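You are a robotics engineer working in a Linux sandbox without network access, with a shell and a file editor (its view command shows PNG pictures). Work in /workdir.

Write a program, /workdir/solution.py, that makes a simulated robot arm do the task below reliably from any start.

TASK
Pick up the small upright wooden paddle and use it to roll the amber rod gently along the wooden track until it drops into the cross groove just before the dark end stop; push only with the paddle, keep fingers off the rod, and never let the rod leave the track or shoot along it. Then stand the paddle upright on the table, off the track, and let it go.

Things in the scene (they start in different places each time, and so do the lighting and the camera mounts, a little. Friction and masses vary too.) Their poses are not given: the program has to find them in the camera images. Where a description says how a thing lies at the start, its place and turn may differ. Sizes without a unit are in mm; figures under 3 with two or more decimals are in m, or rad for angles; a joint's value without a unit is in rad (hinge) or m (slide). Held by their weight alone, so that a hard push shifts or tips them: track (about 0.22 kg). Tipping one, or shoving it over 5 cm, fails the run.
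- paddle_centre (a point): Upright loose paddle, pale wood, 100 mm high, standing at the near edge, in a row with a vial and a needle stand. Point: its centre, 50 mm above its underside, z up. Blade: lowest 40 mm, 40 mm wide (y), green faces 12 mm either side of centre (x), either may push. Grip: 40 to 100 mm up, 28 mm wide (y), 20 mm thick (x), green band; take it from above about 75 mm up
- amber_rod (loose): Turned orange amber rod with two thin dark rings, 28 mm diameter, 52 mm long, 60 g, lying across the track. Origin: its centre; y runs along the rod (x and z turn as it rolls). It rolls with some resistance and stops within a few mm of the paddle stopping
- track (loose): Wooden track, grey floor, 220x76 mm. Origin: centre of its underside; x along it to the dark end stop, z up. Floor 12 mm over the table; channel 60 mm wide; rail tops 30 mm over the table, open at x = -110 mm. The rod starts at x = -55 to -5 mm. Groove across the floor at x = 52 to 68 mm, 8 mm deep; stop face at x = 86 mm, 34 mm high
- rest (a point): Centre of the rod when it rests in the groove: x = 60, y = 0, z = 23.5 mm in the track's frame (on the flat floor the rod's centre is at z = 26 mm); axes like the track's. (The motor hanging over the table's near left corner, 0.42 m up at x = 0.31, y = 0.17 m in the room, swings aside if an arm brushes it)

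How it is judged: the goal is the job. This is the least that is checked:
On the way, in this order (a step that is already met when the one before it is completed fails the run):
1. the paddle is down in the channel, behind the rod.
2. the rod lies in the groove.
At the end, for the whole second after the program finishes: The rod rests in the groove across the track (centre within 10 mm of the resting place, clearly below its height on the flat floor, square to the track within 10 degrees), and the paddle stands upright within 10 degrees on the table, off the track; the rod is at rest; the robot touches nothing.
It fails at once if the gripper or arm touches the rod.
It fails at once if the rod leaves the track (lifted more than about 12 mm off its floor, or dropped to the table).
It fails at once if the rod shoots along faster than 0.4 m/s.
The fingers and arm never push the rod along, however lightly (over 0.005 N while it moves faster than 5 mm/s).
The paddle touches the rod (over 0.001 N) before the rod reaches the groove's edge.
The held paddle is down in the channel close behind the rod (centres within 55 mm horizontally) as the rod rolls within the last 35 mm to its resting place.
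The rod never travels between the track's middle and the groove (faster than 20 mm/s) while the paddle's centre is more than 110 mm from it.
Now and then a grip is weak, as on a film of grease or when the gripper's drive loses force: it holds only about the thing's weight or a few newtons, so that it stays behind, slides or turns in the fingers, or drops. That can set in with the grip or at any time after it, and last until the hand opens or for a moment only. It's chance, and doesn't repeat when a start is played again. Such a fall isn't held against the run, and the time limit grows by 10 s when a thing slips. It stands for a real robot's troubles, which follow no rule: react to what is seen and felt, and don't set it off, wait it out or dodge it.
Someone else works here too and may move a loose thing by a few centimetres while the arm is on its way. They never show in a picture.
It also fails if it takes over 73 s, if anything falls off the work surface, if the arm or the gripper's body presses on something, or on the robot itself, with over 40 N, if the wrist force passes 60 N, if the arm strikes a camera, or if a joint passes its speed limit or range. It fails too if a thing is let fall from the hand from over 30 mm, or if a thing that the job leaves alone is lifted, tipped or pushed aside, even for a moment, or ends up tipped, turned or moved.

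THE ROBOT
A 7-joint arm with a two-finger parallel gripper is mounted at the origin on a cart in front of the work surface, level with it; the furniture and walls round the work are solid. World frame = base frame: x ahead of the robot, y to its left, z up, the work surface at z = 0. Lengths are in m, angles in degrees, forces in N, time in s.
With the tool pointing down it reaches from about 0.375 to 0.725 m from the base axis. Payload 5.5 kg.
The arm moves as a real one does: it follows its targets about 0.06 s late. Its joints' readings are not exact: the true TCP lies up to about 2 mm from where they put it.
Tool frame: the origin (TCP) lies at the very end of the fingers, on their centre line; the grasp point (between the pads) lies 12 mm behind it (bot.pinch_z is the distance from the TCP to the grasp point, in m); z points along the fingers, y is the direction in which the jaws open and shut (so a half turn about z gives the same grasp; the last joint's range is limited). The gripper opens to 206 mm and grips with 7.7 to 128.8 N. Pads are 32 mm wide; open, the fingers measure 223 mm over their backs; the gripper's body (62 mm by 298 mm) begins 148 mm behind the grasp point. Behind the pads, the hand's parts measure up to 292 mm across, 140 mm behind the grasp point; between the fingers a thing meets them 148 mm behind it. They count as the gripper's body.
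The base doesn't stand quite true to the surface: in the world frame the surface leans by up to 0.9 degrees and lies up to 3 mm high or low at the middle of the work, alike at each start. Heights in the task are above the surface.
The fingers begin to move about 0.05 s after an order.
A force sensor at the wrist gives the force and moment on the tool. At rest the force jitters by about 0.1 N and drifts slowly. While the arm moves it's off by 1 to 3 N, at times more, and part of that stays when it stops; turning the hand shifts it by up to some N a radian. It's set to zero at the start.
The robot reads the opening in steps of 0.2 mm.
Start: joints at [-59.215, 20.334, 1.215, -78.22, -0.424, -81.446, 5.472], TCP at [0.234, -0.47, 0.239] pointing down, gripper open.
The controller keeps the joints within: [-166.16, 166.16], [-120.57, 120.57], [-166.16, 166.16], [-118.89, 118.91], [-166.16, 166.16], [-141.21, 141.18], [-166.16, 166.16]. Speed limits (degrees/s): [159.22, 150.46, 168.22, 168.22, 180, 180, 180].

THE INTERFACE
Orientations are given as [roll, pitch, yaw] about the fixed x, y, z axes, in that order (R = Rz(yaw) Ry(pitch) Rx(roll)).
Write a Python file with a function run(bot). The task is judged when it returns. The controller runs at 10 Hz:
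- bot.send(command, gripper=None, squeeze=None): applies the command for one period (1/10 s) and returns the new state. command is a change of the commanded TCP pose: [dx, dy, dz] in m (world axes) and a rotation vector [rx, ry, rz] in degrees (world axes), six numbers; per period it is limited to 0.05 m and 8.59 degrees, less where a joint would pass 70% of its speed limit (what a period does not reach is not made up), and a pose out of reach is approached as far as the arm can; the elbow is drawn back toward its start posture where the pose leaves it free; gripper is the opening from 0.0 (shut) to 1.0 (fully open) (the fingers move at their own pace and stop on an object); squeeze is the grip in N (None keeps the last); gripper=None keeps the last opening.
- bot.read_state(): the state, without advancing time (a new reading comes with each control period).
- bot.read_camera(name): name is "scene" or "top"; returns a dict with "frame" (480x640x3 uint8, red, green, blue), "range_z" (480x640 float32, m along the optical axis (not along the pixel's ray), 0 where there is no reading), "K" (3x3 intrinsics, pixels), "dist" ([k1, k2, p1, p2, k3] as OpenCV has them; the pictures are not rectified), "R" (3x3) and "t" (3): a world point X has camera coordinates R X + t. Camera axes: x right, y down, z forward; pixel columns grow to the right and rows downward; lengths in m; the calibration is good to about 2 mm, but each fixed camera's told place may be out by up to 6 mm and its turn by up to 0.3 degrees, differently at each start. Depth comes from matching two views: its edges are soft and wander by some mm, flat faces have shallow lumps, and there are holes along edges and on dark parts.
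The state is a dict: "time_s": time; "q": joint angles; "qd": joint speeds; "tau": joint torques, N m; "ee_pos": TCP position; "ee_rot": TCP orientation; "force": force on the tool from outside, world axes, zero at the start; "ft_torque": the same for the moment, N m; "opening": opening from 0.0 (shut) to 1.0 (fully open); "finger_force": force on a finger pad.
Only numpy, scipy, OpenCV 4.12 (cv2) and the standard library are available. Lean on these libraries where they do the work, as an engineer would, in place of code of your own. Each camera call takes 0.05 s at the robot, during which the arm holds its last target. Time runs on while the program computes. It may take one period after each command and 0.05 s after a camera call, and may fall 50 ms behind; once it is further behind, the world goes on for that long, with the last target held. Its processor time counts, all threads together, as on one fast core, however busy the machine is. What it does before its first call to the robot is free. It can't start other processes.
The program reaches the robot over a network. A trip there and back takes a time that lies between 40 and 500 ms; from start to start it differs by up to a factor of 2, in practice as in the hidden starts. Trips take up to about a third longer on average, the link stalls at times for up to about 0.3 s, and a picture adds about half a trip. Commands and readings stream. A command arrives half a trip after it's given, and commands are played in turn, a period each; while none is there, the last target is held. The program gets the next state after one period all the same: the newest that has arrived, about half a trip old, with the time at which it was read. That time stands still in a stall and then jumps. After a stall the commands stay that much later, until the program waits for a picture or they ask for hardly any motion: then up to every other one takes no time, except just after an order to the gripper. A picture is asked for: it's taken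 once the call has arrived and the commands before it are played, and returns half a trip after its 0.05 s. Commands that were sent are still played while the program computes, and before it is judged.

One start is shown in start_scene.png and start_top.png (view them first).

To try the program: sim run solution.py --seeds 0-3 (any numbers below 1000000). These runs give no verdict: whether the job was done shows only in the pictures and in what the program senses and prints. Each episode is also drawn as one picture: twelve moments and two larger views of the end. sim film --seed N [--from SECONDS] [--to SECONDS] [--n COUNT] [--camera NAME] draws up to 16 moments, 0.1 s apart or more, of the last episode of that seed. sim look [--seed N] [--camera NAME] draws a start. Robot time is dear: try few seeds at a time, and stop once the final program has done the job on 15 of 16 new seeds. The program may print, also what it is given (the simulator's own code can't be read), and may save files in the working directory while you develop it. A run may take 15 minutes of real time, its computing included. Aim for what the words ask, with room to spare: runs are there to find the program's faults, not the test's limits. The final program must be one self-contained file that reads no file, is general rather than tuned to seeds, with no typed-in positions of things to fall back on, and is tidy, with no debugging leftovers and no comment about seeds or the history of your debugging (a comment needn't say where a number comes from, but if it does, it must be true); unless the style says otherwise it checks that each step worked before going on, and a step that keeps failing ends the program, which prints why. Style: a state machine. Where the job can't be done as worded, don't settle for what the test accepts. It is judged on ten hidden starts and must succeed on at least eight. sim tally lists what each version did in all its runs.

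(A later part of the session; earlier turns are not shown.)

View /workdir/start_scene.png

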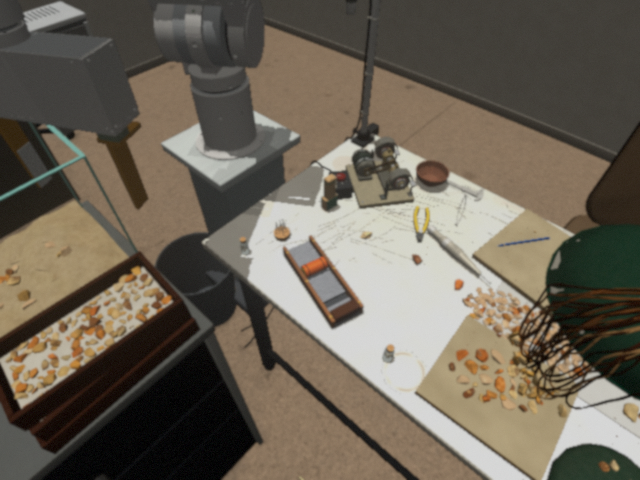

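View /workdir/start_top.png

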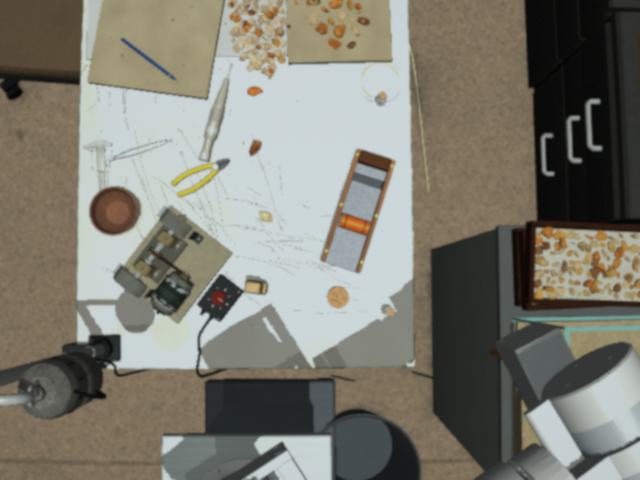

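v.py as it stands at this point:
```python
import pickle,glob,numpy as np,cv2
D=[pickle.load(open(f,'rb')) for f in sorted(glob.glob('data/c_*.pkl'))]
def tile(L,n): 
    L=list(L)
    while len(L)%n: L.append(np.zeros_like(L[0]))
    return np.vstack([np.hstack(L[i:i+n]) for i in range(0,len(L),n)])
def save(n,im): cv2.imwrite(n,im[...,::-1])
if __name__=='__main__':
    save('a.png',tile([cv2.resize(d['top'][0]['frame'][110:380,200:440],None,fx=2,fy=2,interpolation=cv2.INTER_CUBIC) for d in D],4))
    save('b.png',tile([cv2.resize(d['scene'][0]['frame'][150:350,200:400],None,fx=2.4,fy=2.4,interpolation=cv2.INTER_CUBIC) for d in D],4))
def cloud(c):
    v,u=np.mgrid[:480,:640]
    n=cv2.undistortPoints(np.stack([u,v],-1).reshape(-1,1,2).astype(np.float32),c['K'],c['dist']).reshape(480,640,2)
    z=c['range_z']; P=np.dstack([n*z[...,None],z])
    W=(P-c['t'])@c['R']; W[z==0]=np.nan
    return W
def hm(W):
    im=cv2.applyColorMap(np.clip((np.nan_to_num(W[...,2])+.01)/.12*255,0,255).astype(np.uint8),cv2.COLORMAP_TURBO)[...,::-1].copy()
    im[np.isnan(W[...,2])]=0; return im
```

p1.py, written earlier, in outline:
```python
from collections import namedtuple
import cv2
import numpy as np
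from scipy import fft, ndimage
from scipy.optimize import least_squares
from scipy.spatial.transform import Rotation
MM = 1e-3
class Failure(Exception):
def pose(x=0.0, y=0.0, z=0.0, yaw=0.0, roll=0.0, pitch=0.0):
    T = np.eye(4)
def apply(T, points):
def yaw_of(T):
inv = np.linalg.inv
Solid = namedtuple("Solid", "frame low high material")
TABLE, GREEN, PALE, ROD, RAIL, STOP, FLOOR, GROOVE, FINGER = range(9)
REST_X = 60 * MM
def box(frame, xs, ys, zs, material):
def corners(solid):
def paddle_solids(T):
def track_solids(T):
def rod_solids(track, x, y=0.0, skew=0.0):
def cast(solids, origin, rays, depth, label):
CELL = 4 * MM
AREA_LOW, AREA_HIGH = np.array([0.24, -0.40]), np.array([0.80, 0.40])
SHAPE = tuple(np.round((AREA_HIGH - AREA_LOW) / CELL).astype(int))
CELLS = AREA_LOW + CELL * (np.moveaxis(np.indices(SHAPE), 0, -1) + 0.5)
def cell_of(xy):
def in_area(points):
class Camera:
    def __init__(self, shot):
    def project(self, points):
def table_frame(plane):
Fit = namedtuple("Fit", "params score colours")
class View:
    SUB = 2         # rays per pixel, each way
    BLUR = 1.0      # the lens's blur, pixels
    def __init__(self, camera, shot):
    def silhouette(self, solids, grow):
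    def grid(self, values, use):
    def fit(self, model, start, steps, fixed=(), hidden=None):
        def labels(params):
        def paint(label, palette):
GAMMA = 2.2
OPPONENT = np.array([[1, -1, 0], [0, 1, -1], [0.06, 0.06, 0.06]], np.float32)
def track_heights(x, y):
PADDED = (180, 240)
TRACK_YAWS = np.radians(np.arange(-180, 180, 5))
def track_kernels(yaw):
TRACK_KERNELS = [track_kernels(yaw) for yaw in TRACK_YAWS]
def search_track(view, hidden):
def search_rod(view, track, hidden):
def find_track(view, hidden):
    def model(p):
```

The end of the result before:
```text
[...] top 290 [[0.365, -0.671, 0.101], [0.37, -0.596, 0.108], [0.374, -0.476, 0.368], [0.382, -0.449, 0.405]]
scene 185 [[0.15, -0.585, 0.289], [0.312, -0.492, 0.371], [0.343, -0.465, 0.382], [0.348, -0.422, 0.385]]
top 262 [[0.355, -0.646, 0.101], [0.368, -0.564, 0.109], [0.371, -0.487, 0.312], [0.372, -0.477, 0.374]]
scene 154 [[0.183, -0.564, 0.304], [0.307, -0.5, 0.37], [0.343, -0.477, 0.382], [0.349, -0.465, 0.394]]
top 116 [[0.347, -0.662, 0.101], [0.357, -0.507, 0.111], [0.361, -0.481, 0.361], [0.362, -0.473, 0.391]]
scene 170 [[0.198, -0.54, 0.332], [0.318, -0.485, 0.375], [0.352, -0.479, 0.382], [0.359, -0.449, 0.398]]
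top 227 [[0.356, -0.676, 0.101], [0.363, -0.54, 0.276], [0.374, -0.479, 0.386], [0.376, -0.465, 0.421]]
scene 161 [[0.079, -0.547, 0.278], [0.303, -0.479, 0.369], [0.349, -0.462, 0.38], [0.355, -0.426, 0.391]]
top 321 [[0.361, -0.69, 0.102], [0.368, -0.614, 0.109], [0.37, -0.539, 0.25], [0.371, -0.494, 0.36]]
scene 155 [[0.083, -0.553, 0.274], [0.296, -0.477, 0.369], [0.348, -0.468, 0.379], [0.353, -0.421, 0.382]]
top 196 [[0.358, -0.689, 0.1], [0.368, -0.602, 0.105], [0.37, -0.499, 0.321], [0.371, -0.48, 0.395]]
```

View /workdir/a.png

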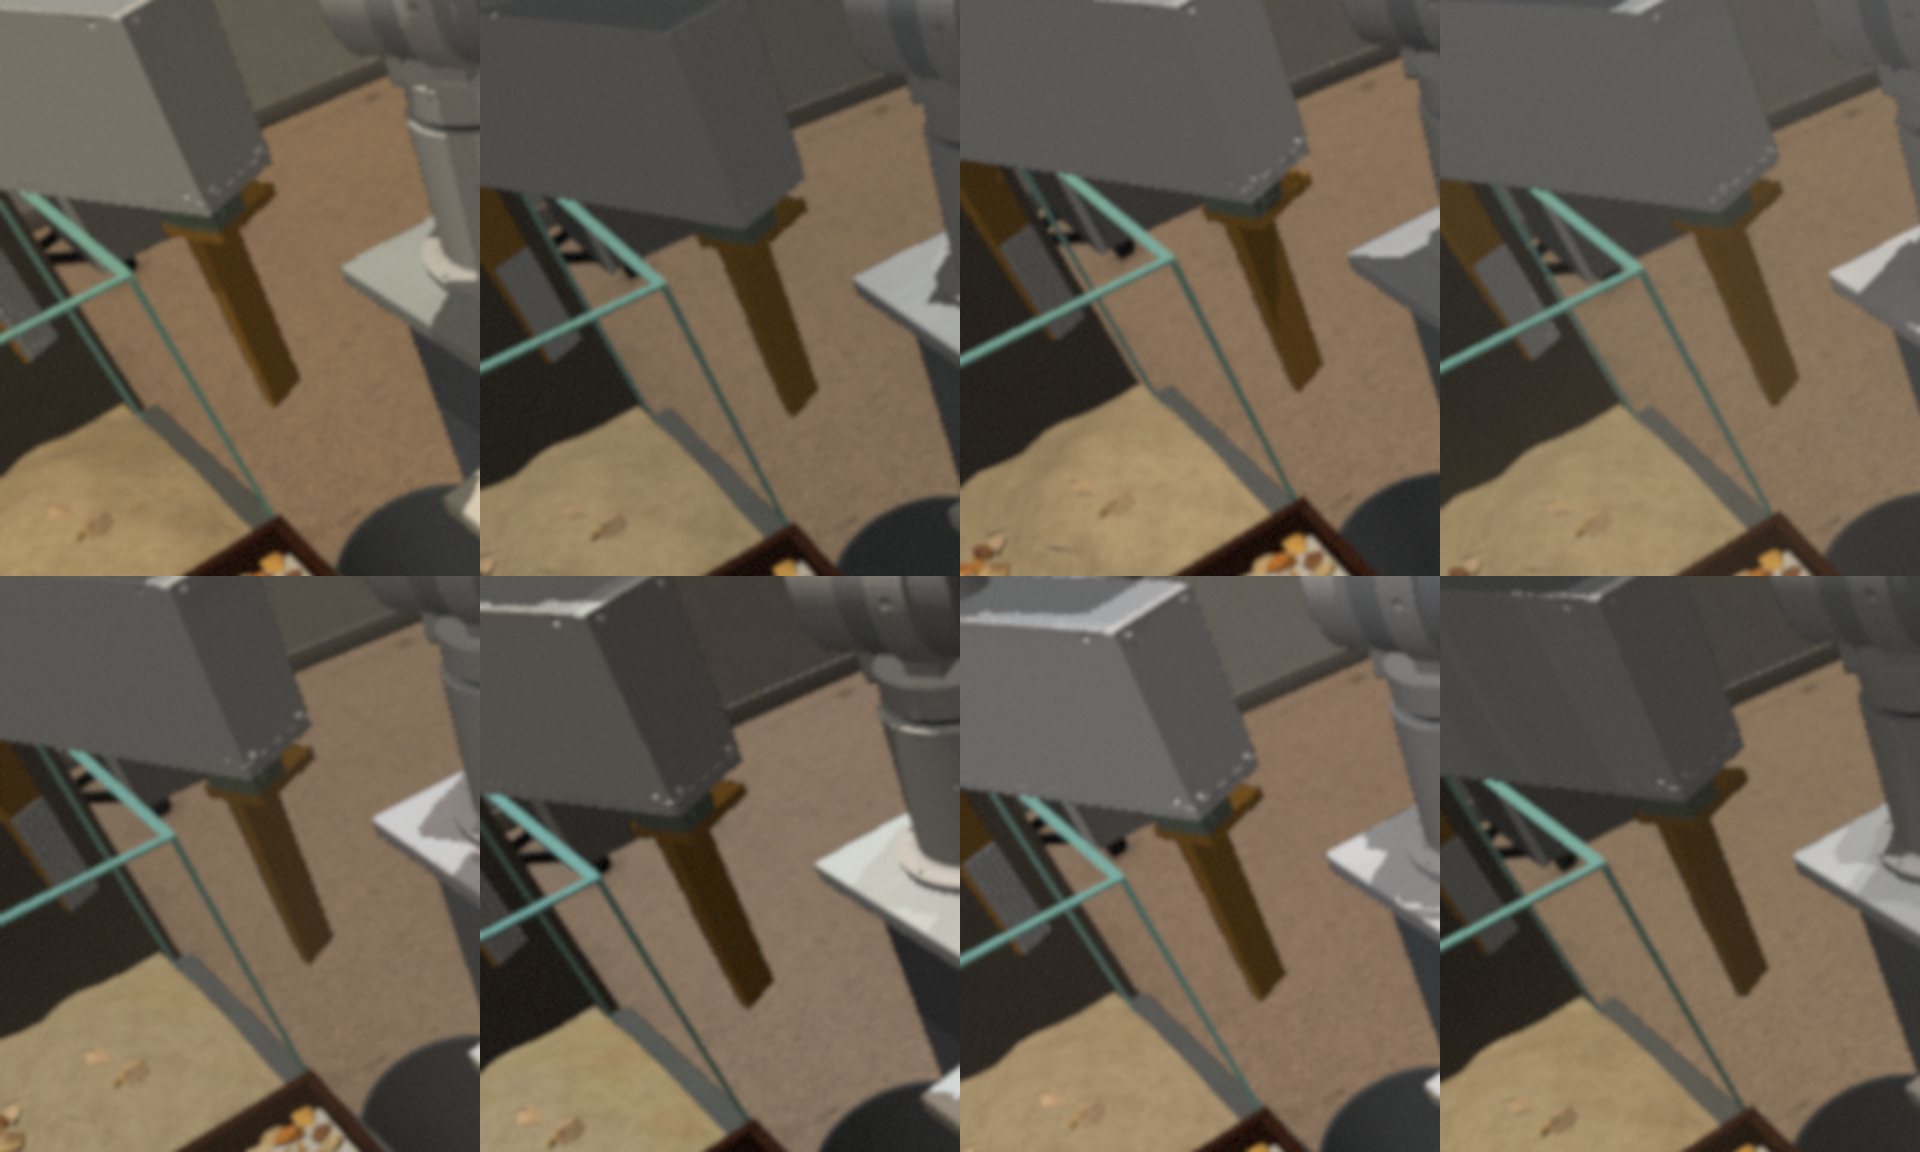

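```bash
cd /workdir; sed -i 's|    move(P(.2),.25,gripper=80/206);move(P(.125),.15);look(.hover.)|    move(pose(z=.185)@cmd[0],.25);look("up");move(P(cmd[0][2,3]),.35,gripper=80/206);move(P(.125),.3);look("hover")|' exp_tail.py; cat p1.py exp_tail.py > exp.py; sim run exp.py --seeds 0-1; ls pics
```

```text
seed 0: ran (34.73 s, 0.44 s of it while the program computed)
  peaks (forces smoothed over 0.04 s; joint_speed as a share of its limit): {'wrist_N': 23.86, 'joint_speed': 0.41}
  printed:
    up 2.12 2.29 [ 0.32 -0.15  1.42] [-0.15  0.47 -0.1 ] 206.1 0.0 [ -63.   22.    9.  -46.   -4. -112.    7.] 0.75
    hover 6.24 6.45 [-2.04 -0.44 -1.05] [ 1.31 -0.68 -0.07] 80.0 0.0 [  -8.   19.    2. -100.    0.  -62.   95.] 0.78
    down 7.9 8.07 [ 0.85  0.24 -0.19] [ 1.39 -0.58  0.17] 80.0 0.0 [  -6.   24.   -1. -104.    1.  -52.   94.] 0.7
    [(80.0, 0.0), (69.7, 0.0), (46.0, 0.0), (20.5, 3.4), (20.1, 20.0), (20.1, 20.0), (20.1, 20.0), (20.1, 20.0), (20.1, 20.0), (20.1, 20.0), (20.1, 20.0), (20.1, 20.0)]
    shut 9.62 9.83 [ 1.14 -0.07  0.24] [ 1.39 -0.95 -1.07] 20.1 20.0 [  -5.   24.   -2. -103.    2.  -52.   93.] 0.78
    lift 10.61 10.79 [0.57 0.04 0.54] [ 1.21 -1.01 -1.23] 20.1 20.0 [  -4.   23.   -3. -102.    2.  -54.   93.] 0.3
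    hop 14.66 14.82 [-1.38  0.15 -2.09] [ 1.96 -1.54 -1.35] 20.1 20.0 [-12.  33.  -1. -81.   1. -65. 108.] 0.44
    in 15.79 15.97 [ 0.62 -0.14  1.3 ] [ 2.08 -1.34 -1.38] 20.1 20.0 [-12.  34.  -0. -83.   1. -63. 109.] 0.22
    mid 18.61 18.82 [0.29 0.01 0.13] [ 1.92 -1.29 -1.28] 20.1 20.0 [-16.  39.   4. -73.  -2. -68. 109.] 0.14
    end 20.89 21.06 [-0.07 -0.02  0.04] [ 1.95 -1.57 -1.21] 20.1 20.0 [-18.  43.   6. -66.  -4. -71. 109.] 0.26
    back 22.15 22.57 [-0.29  0.19  0.08] [ 1.96 -1.37 -1.28] 20.1 20.0 [-17.  41.   6. -70.  -3. -69. 109.] 0.16
    out 25.45 25.73 [ 0.16 -0.18 -0.04] [ 1.89 -1.7  -1.05] 20.1 20.0 [-11.  43.   8. -62.  -5. -75. 118.] 0.1
    low 27.31 27.56 [-0.07 -0.44  0.11] [ 2.03 -1.52 -1.28] 20.1 20.0 [-11.  44.   8. -65.  -5. -71. 118.] 0.12
    0 [ 2.01 -1.56 -1.06] 0.06304253297545466
    1 [ 1.86 -1.52 -1.42] 0.061959178895041274
    2 [ 1.76 -1.45 -1.04] 0.06184586035086461
    3 [ 2.02 -1.62 -1.21] 0.06141797668169799
    4 [ 1.54 -1.28  2.92] 0.0606775256401581
    5 [ 1.22 -0.54  7.06] 0.060649361267822055
    6 [-0.33  0.51 14.83] 0.06061658642559313
    7 [-1.98 -0.14 20.48] 0.06059340226786565
    set 30.15 30.57 [0.53 0.17 1.59] [-2.62  0.47 23.28] 20.1 20.0 [-11.  44.   7. -65.  -5. -70. 118.] 0.09
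    done 33.02 33.23 [-0.32  0.29 -1.51] [ 2.15 -1.46  0.25] 60.0 0.0 [-11.  41.   9. -58.  -5. -80. 118.] 0.22
seed 1: ran (34.46 s, 0.4 s of it while the program computed)
  peaks (forces smoothed over 0.04 s; joint_speed as a share of its limit): {'wrist_N': 17.06, 'joint_speed': 0.48}
  printed:
    up 2.03 2.25 [0.21 0.02 1.16] [ 0.44  0.28 -0.46] 206.1 0.0 [ -63.   22.    9.  -46.   -4. -112.    7.] 0.5
    hover 6.22 6.41 [-1.88 -0.44 -1.02] [-2.02 -0.14  0.08] 80.0 0.0 [ -10.   15.    0. -105.    1.  -59.  107.] 0.68
    down 7.87 8.05 [ 0.68  0.15 -0.02] [-1.67 -0.11 -0.  ] 80.0 0.0 [  -8.   21.   -2. -109.    2.  -50.  105.] 0.48
    [(80.0, 0.0), (71.2, 0.0), (46.0, 0.0), (22.8, 0.0), (20.1, 20.0), (20.1, 20.0), (20.1, 20.0), (20.1, 20.0), (20.1, 20.0), (20.1, 20.0), (20.1, 20.0), (20.1, 20.0)]
    shut 9.62 9.81 [ 1.27 -0.18  0.3 ] [-1.57 -0.27 -1.13] 20.1 20.0 [  -7.   22.   -4. -108.    3.  -50.  105.] 0.26
    lift 10.58 10.76 [0.53 0.01 0.58] [-1.72 -0.12 -1.72] 20.1 20.0 [  -6.   21.   -5. -108.    3.  -52.  105.] 0.3
    hop 15.03 15.2 [-1.8  -0.04 -1.97] [-1.52 -0.44 -1.4 ] 20.1 20.0 [-12.  33.   1. -82.   0. -65. 107.] 0.15
    in 16.17 16.36 [ 0.64 -0.25  0.84] [-1.64 -0.12 -1.41] 20.1 20.0 [-12.  34.   1. -83.   0. -62. 107.] 0.53
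    mid 18.62 18.82 [0.63 0.4  0.47] [-1.69 -0.3  -1.51] 20.1 20.0 [-15.  39.   4. -74.  -2. -67. 107.] 0.17
    end 20.9 21.07 [-0.01 -0.02  0.01] [-1.77 -0.41 -1.21] 20.1 20.0 [-17.  42.   6. -67.  -3. -70. 107.] 0.29
    back 22.36 22.52 [-0.22  0.17  0.06] [-1.58 -0.4  -1.25] 20.1 20.0 [-16.  40.   5. -71.  -3. -68. 108.] 0.14
    out 25.4 25.57 [ 0.12 -0.16 -0.03] [-1.56 -0.17 -1.42] 20.1 20.0 [ -9.  42.   8. -64.  -4. -73. 116.] 0.11
    low 27.06 27.27 [-0.06 -0.24 -0.06] [-1.6  -0.32 -1.42] 20.1 20.0 [ -9.  44.   7. -67.  -4. -69. 116.] 0.22
    0 [-2.03 -0.19 -1.46] 0.06289790991849994
    1 [-1.52 -0.13 -1.37] 0.06268664911135918
    2 [-1.25 -0.39 -1.38] 0.06184576808088475
    3 [-1.58 -0.43 -1.35] 0.06132006904588596
    4 [-1.4  -0.33 -1.34] 0.060843387019957056
    5 [-1.96  0.51  1.83] 0.06038840447831374
    6 [-3.22  0.73  9.7 ] 0.06035464788791338
    7 [-4.97  1.06 17.21] 0.06033062283057845
    set 30.06 30.25 [ 0.54 -0.32  1.33] [-4.38  2.11 16.8 ] 20.1 20.0 [ -9.  44.   7. -67.  -4. -69. 116.] 0.2
    done 32.73 32.89 [-0.34  0.54 -1.08] [-1.6 -0.2  0.2] 60.0 0.0 [-10.  40.   9. -61.  -5. -79. 116.] 0.14
seed 0 drawn, picture: /workdir/pics/film_12_0.png
seed 1 drawn, picture: /workdir/pics/film_12_1.png
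2 run
film_10_0.png
film_10_1.png
film_12_0.png
film_12_1.png
```

```bash
cd /workdir; cat > t4.py <<'E'
from v import *
from p1 import *
L=[]
for f in sorted(glob.glob('data/e_*.pkl')):
    shots,log,st,E=pickle.load(open(f,'rb'));c=Camera(shots['scene'])
    for tag,sh,tp,s,T in log[1:]:
        if tag in('mid','set','low'):continue
        uv=c.project(T[:3,3])[0]
        im=cv2.resize(cv2.getRectSubPix(sh['frame'],(76,90),tuple(np.round(uv)+.5)),None,fx=5,fy=5,interpolation=cv2.INTER_CUBIC)
        for sg in(-1,1):
          o=s['opening']*103
          for p in c.project(corners(box(T,(-16,16),(sg*o,sg*(o+8.5)),(-60,0),0))): cv2.circle(im,tuple(((p-np.round(uv)+[37.5,44.5])*5).astype(int)),2,(255,0,0),-1)
        cv2.putText(im,tag,(5,20),0,.7,(0,0,255),2);L.append(im)
save('a.png',tile(L,5))
E
python3 t4.py
```

View /workdir/a.png

View /workdir/pics/film_12_0.png

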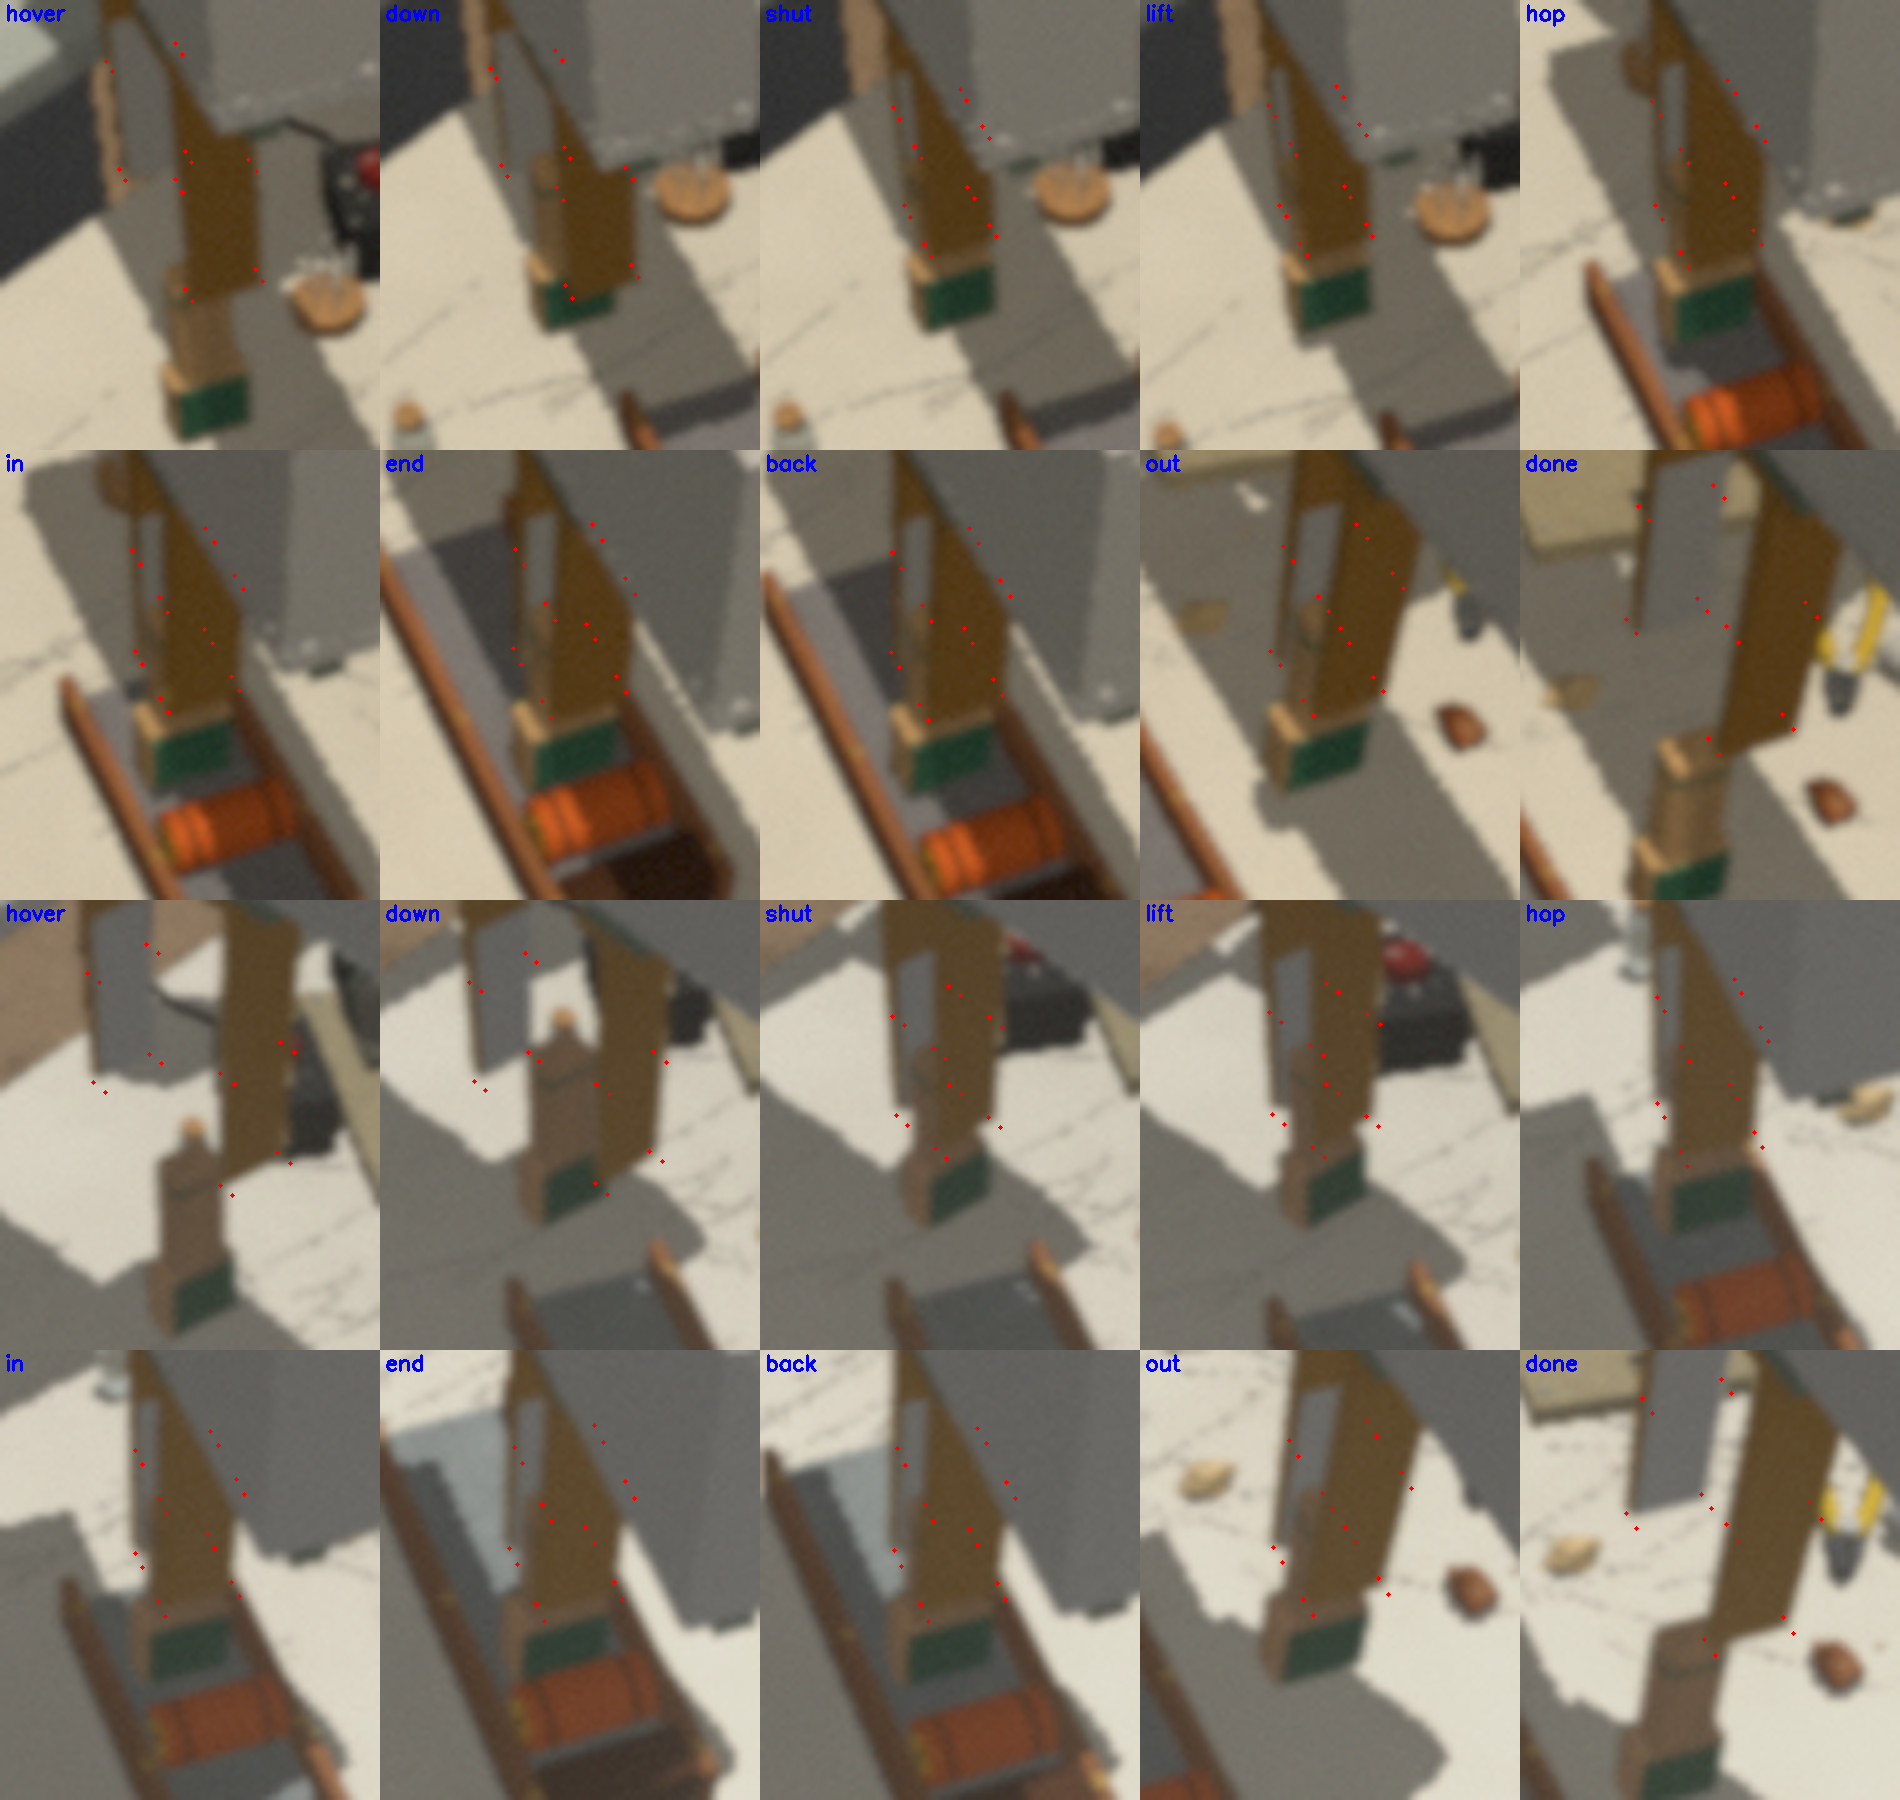

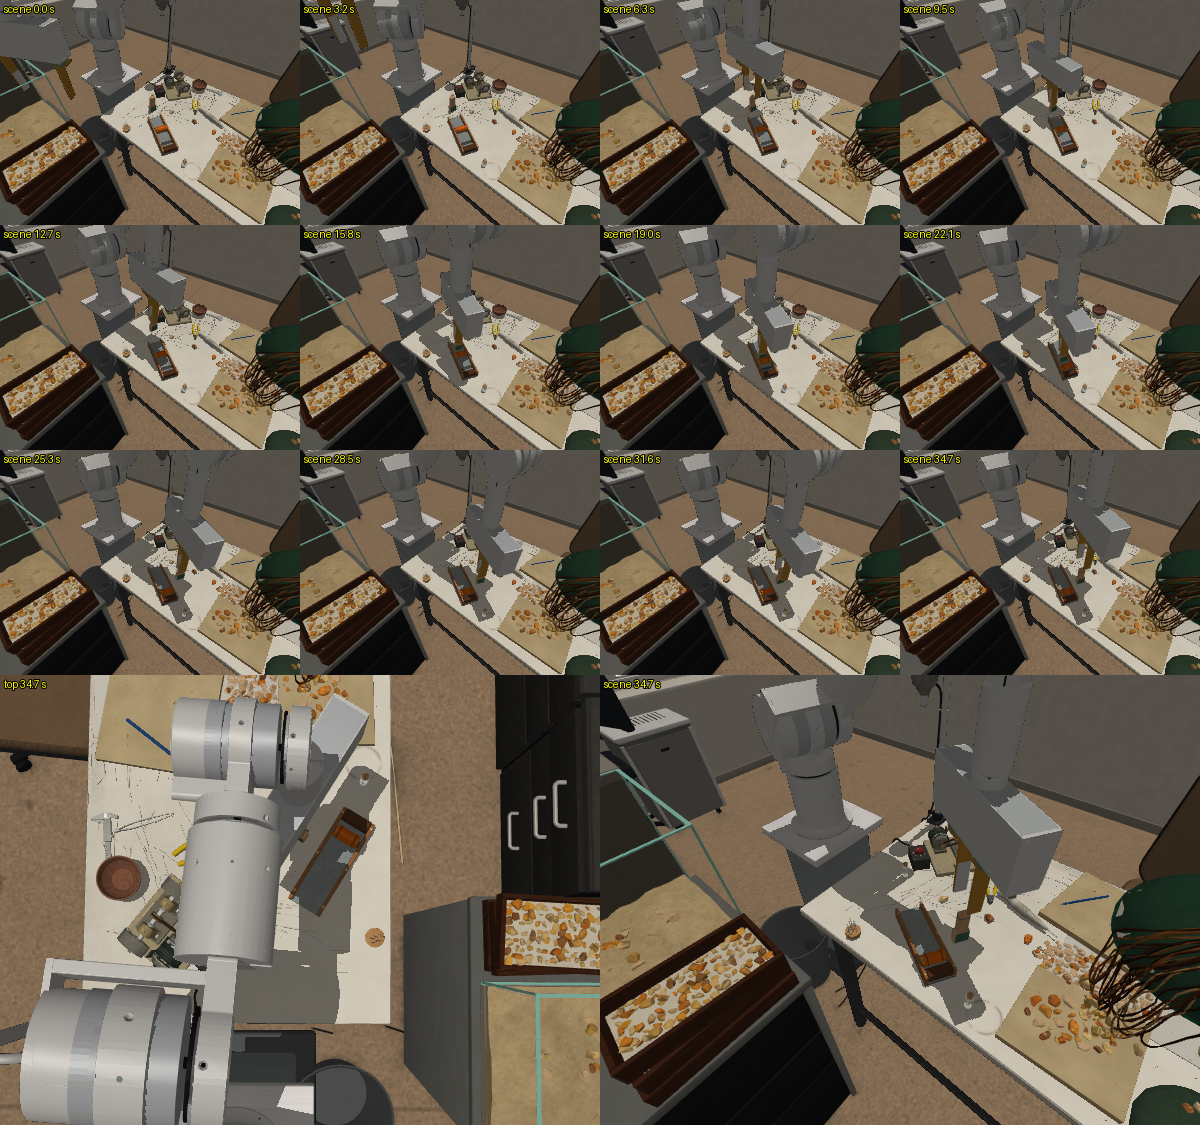

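```bash
cd /workdir; cat > t5.py <<'E'
from v import *
import p1
from p1 import *
np.set_printoptions(precision=2,suppress=True,linewidth=200)
for d in D[:4]+D[6:]:
    c=Camera(d['scene'][0]);v=View(c,d['scene'][0])
    p=[q for q in search_paddle(v) if q[1][0]>1.3*q[1][2]][0][0]
    f=v.fit(lambda p:paddle_solids(pose(p[0],p[1],0,p[2])),[p[0],p[1],0],[MM,MM,.07])
    def m(p):
        T=pose(p[0],p[1],0,p[2]);return [box(T,(-12,12),(-p[3],p[3]),(p[4],p[5]),GREEN),box(T,(-p[6],p[6]),(-20,20),(0,40),PALE),box(T,(-p[7],p[7]),(-p[8],p[8]),(40,100),PALE)]
    f=v.fit(m,np.r_[f.params,18,2,38,10.5,9.5,13.5],[MM,MM,.07,1,1,1,.5,1,1]);print(f.params[3:],f.score)
for f in sorted(glob.glob('data/e_*.pkl')):
    shots,log,st,E=pickle.load(open(f,'rb'))
    F=np.array([np.r_[s['time_s'],s['force']] for s in st]);m=(F[:,0]>9)&(F[:,0]<27)
    print(' '.join('%.1f'%z for z in F[m,3]))
L=[]
for d in D:
    H=[]
    for n in('top','scene'):
        c=Camera(d[n][0]);v=View(c,d[n][0]);z=v.points[...,2];H.append(v.grid(z,z<.2))
    h=np.fmax(H[0],-1)
    im=np.zeros(SHAPE+(3,),np.uint8)
    t=ndimage.median_filter(np.nan_to_num(H[0],nan=-1),3)
    im[...,0]=(t>.008)*255;im[...,1]=(H[1]>.005)*255;im[...,2]=(t<-.015)*255+(t>.004)*100
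    L.append(cv2.resize(im[::-1,::-1][:,60:],None,fx=3.4,fy=3.4,interpolation=0))
save('a.png',tile(L,4))
E
OMP_NUM_THREADS=1 python3 t5.py
```

View /workdir/a.png

```text
[18.12  5.64 36.82  8.34  9.66 13.1 ] 0.9672184819951729
[16.72 -0.5  36.54  7.94  8.69 13.26] 0.25130468892394964
[16.5  -1.12 33.47  5.33  8.7  12.8 ] 0.6979600281671494
[17.23  0.86 35.4   6.56  9.15 12.96] 0.6563366793569845
[16.56  8.22 36.52  7.8   8.85 12.4 ] 0.64494389387979
[17.64  0.69 34.58  7.26  9.37 13.82] 0.8339283245352715
-1.5 -1.3 -1.2 -1.4 -1.4 -1.3 -1.2 -1.3 -1.1 -1.7 -1.4 -0.6 -1.3 -1.5 -1.3 -2.3 -2.2 -2.8 -2.1 -1.6 -0.9 -0.9 -0.4 -1.1 -1.5 -1.2 -1.4 -0.7 0.1 -1.2 -0.1 -1.2 -0.3 -0.8 -0.5 -0.3 -1.6 -2.0 -1.6 -1.3 -1.9 -2.3 -1.3 -1.8 -1.5 -0.7 -1.4 -1.6 -0.1 -0.5 -1.5 -2.2 -2.4 -1.5 -1.3 -1.4 -1.3 -1.8 -1.2 -1.2 -2.7 -0.8 -1.3 -1.4 -1.6 -1.1 -1.1 -1.3 -2.1 -2.5 -1.9 -1.6 -1.7 -1.6 -2.0 -1.5 -1.6 -1.2 -0.9 -1.4 -1.3 -1.1 -1.5 -1.4 -1.4 -1.6 -1.6 -1.5 -1.5 -1.0 -1.5 -1.4 -1.4 -1.7 -0.9 -1.7 -1.7 -1.7 -1.4 -1.1 -1.2 -1.3 -1.3 -1.2 -0.9 -1.2 -1.6 -0.7 -1.4 -1.4 -1.6 -1.4 -1.2 -1.3 -1.2 -1.5 -2.9 -1.6 -0.2 -1.0 -1.2 -1.3 -1.8 -1.5 -0.7 -1.1 -1.1 -0.3 -1.0 -1.8 -1.8 -1.7 -2.0 -2.1 -1.9 -2.1 -0.9 -1.3 -1.1 -1.3 -1.5 -1.4 -1.1 -1.0 -1.4 -2.0 -2.3 -2.3 -1.6 -1.3 -1.3 -1.5
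-1.2 -1.1 -1.3 -1.3 -1.1 -1.5 -1.0 -1.2 -1.5 -2.2 -1.6 -0.6 -1.0 -1.2 -1.7 -2.1 -1.9 -3.0 -1.1 -0.2 -1.0 -0.8 -1.2 -1.3 -1.6 -1.4 -1.3 -0.5 -0.6 -1.2 -1.0 -1.8 -0.5 -0.8 -0.7 -1.3 -1.8 -0.0 -1.5 -1.7 -1.1 -1.3 -0.8 -1.1 0.3 -1.7 -1.8 -2.3 -2.2 -1.4 -1.2 -0.8 -1.4 -1.0 -0.3 -1.3 -2.2 -1.6 -1.2 -1.5 -1.2 -1.2 -1.9 -1.4 -1.2 -1.4 -0.9 -0.4 -1.7 -1.5 -2.2 -2.4 -1.7 -1.3 -1.3 -1.5 -1.7 -1.5 -1.7 -1.3 -0.8 -1.2 -1.1 -1.3 -1.2 -1.6 -1.7 -1.3 -1.5 -1.8 -1.5 -1.8 -1.4 -2.0 -1.1 -1.2 -1.1 -1.2 -1.3 -1.5 -1.4 -1.3 -1.3 -1.3 -0.3 -1.8 -1.7 -0.8 -0.5 -0.8 -1.5 -1.7 -1.7 -1.4 -1.3 -1.4 -1.4 -1.0 -1.0 -0.8 -1.0 -1.6 -1.4 -1.8 -1.2 -1.3 -1.8 -1.8 -1.1 -1.0 -1.5 -1.2 -1.3 -1.9 -1.6 -2.1 -1.2 -1.0 -1.2 -1.5 -1.1 -1.2 -1.1 -0.5 -1.0 -0.5 -1.4 -1.1 -1.7 -1.7 -1.7
```

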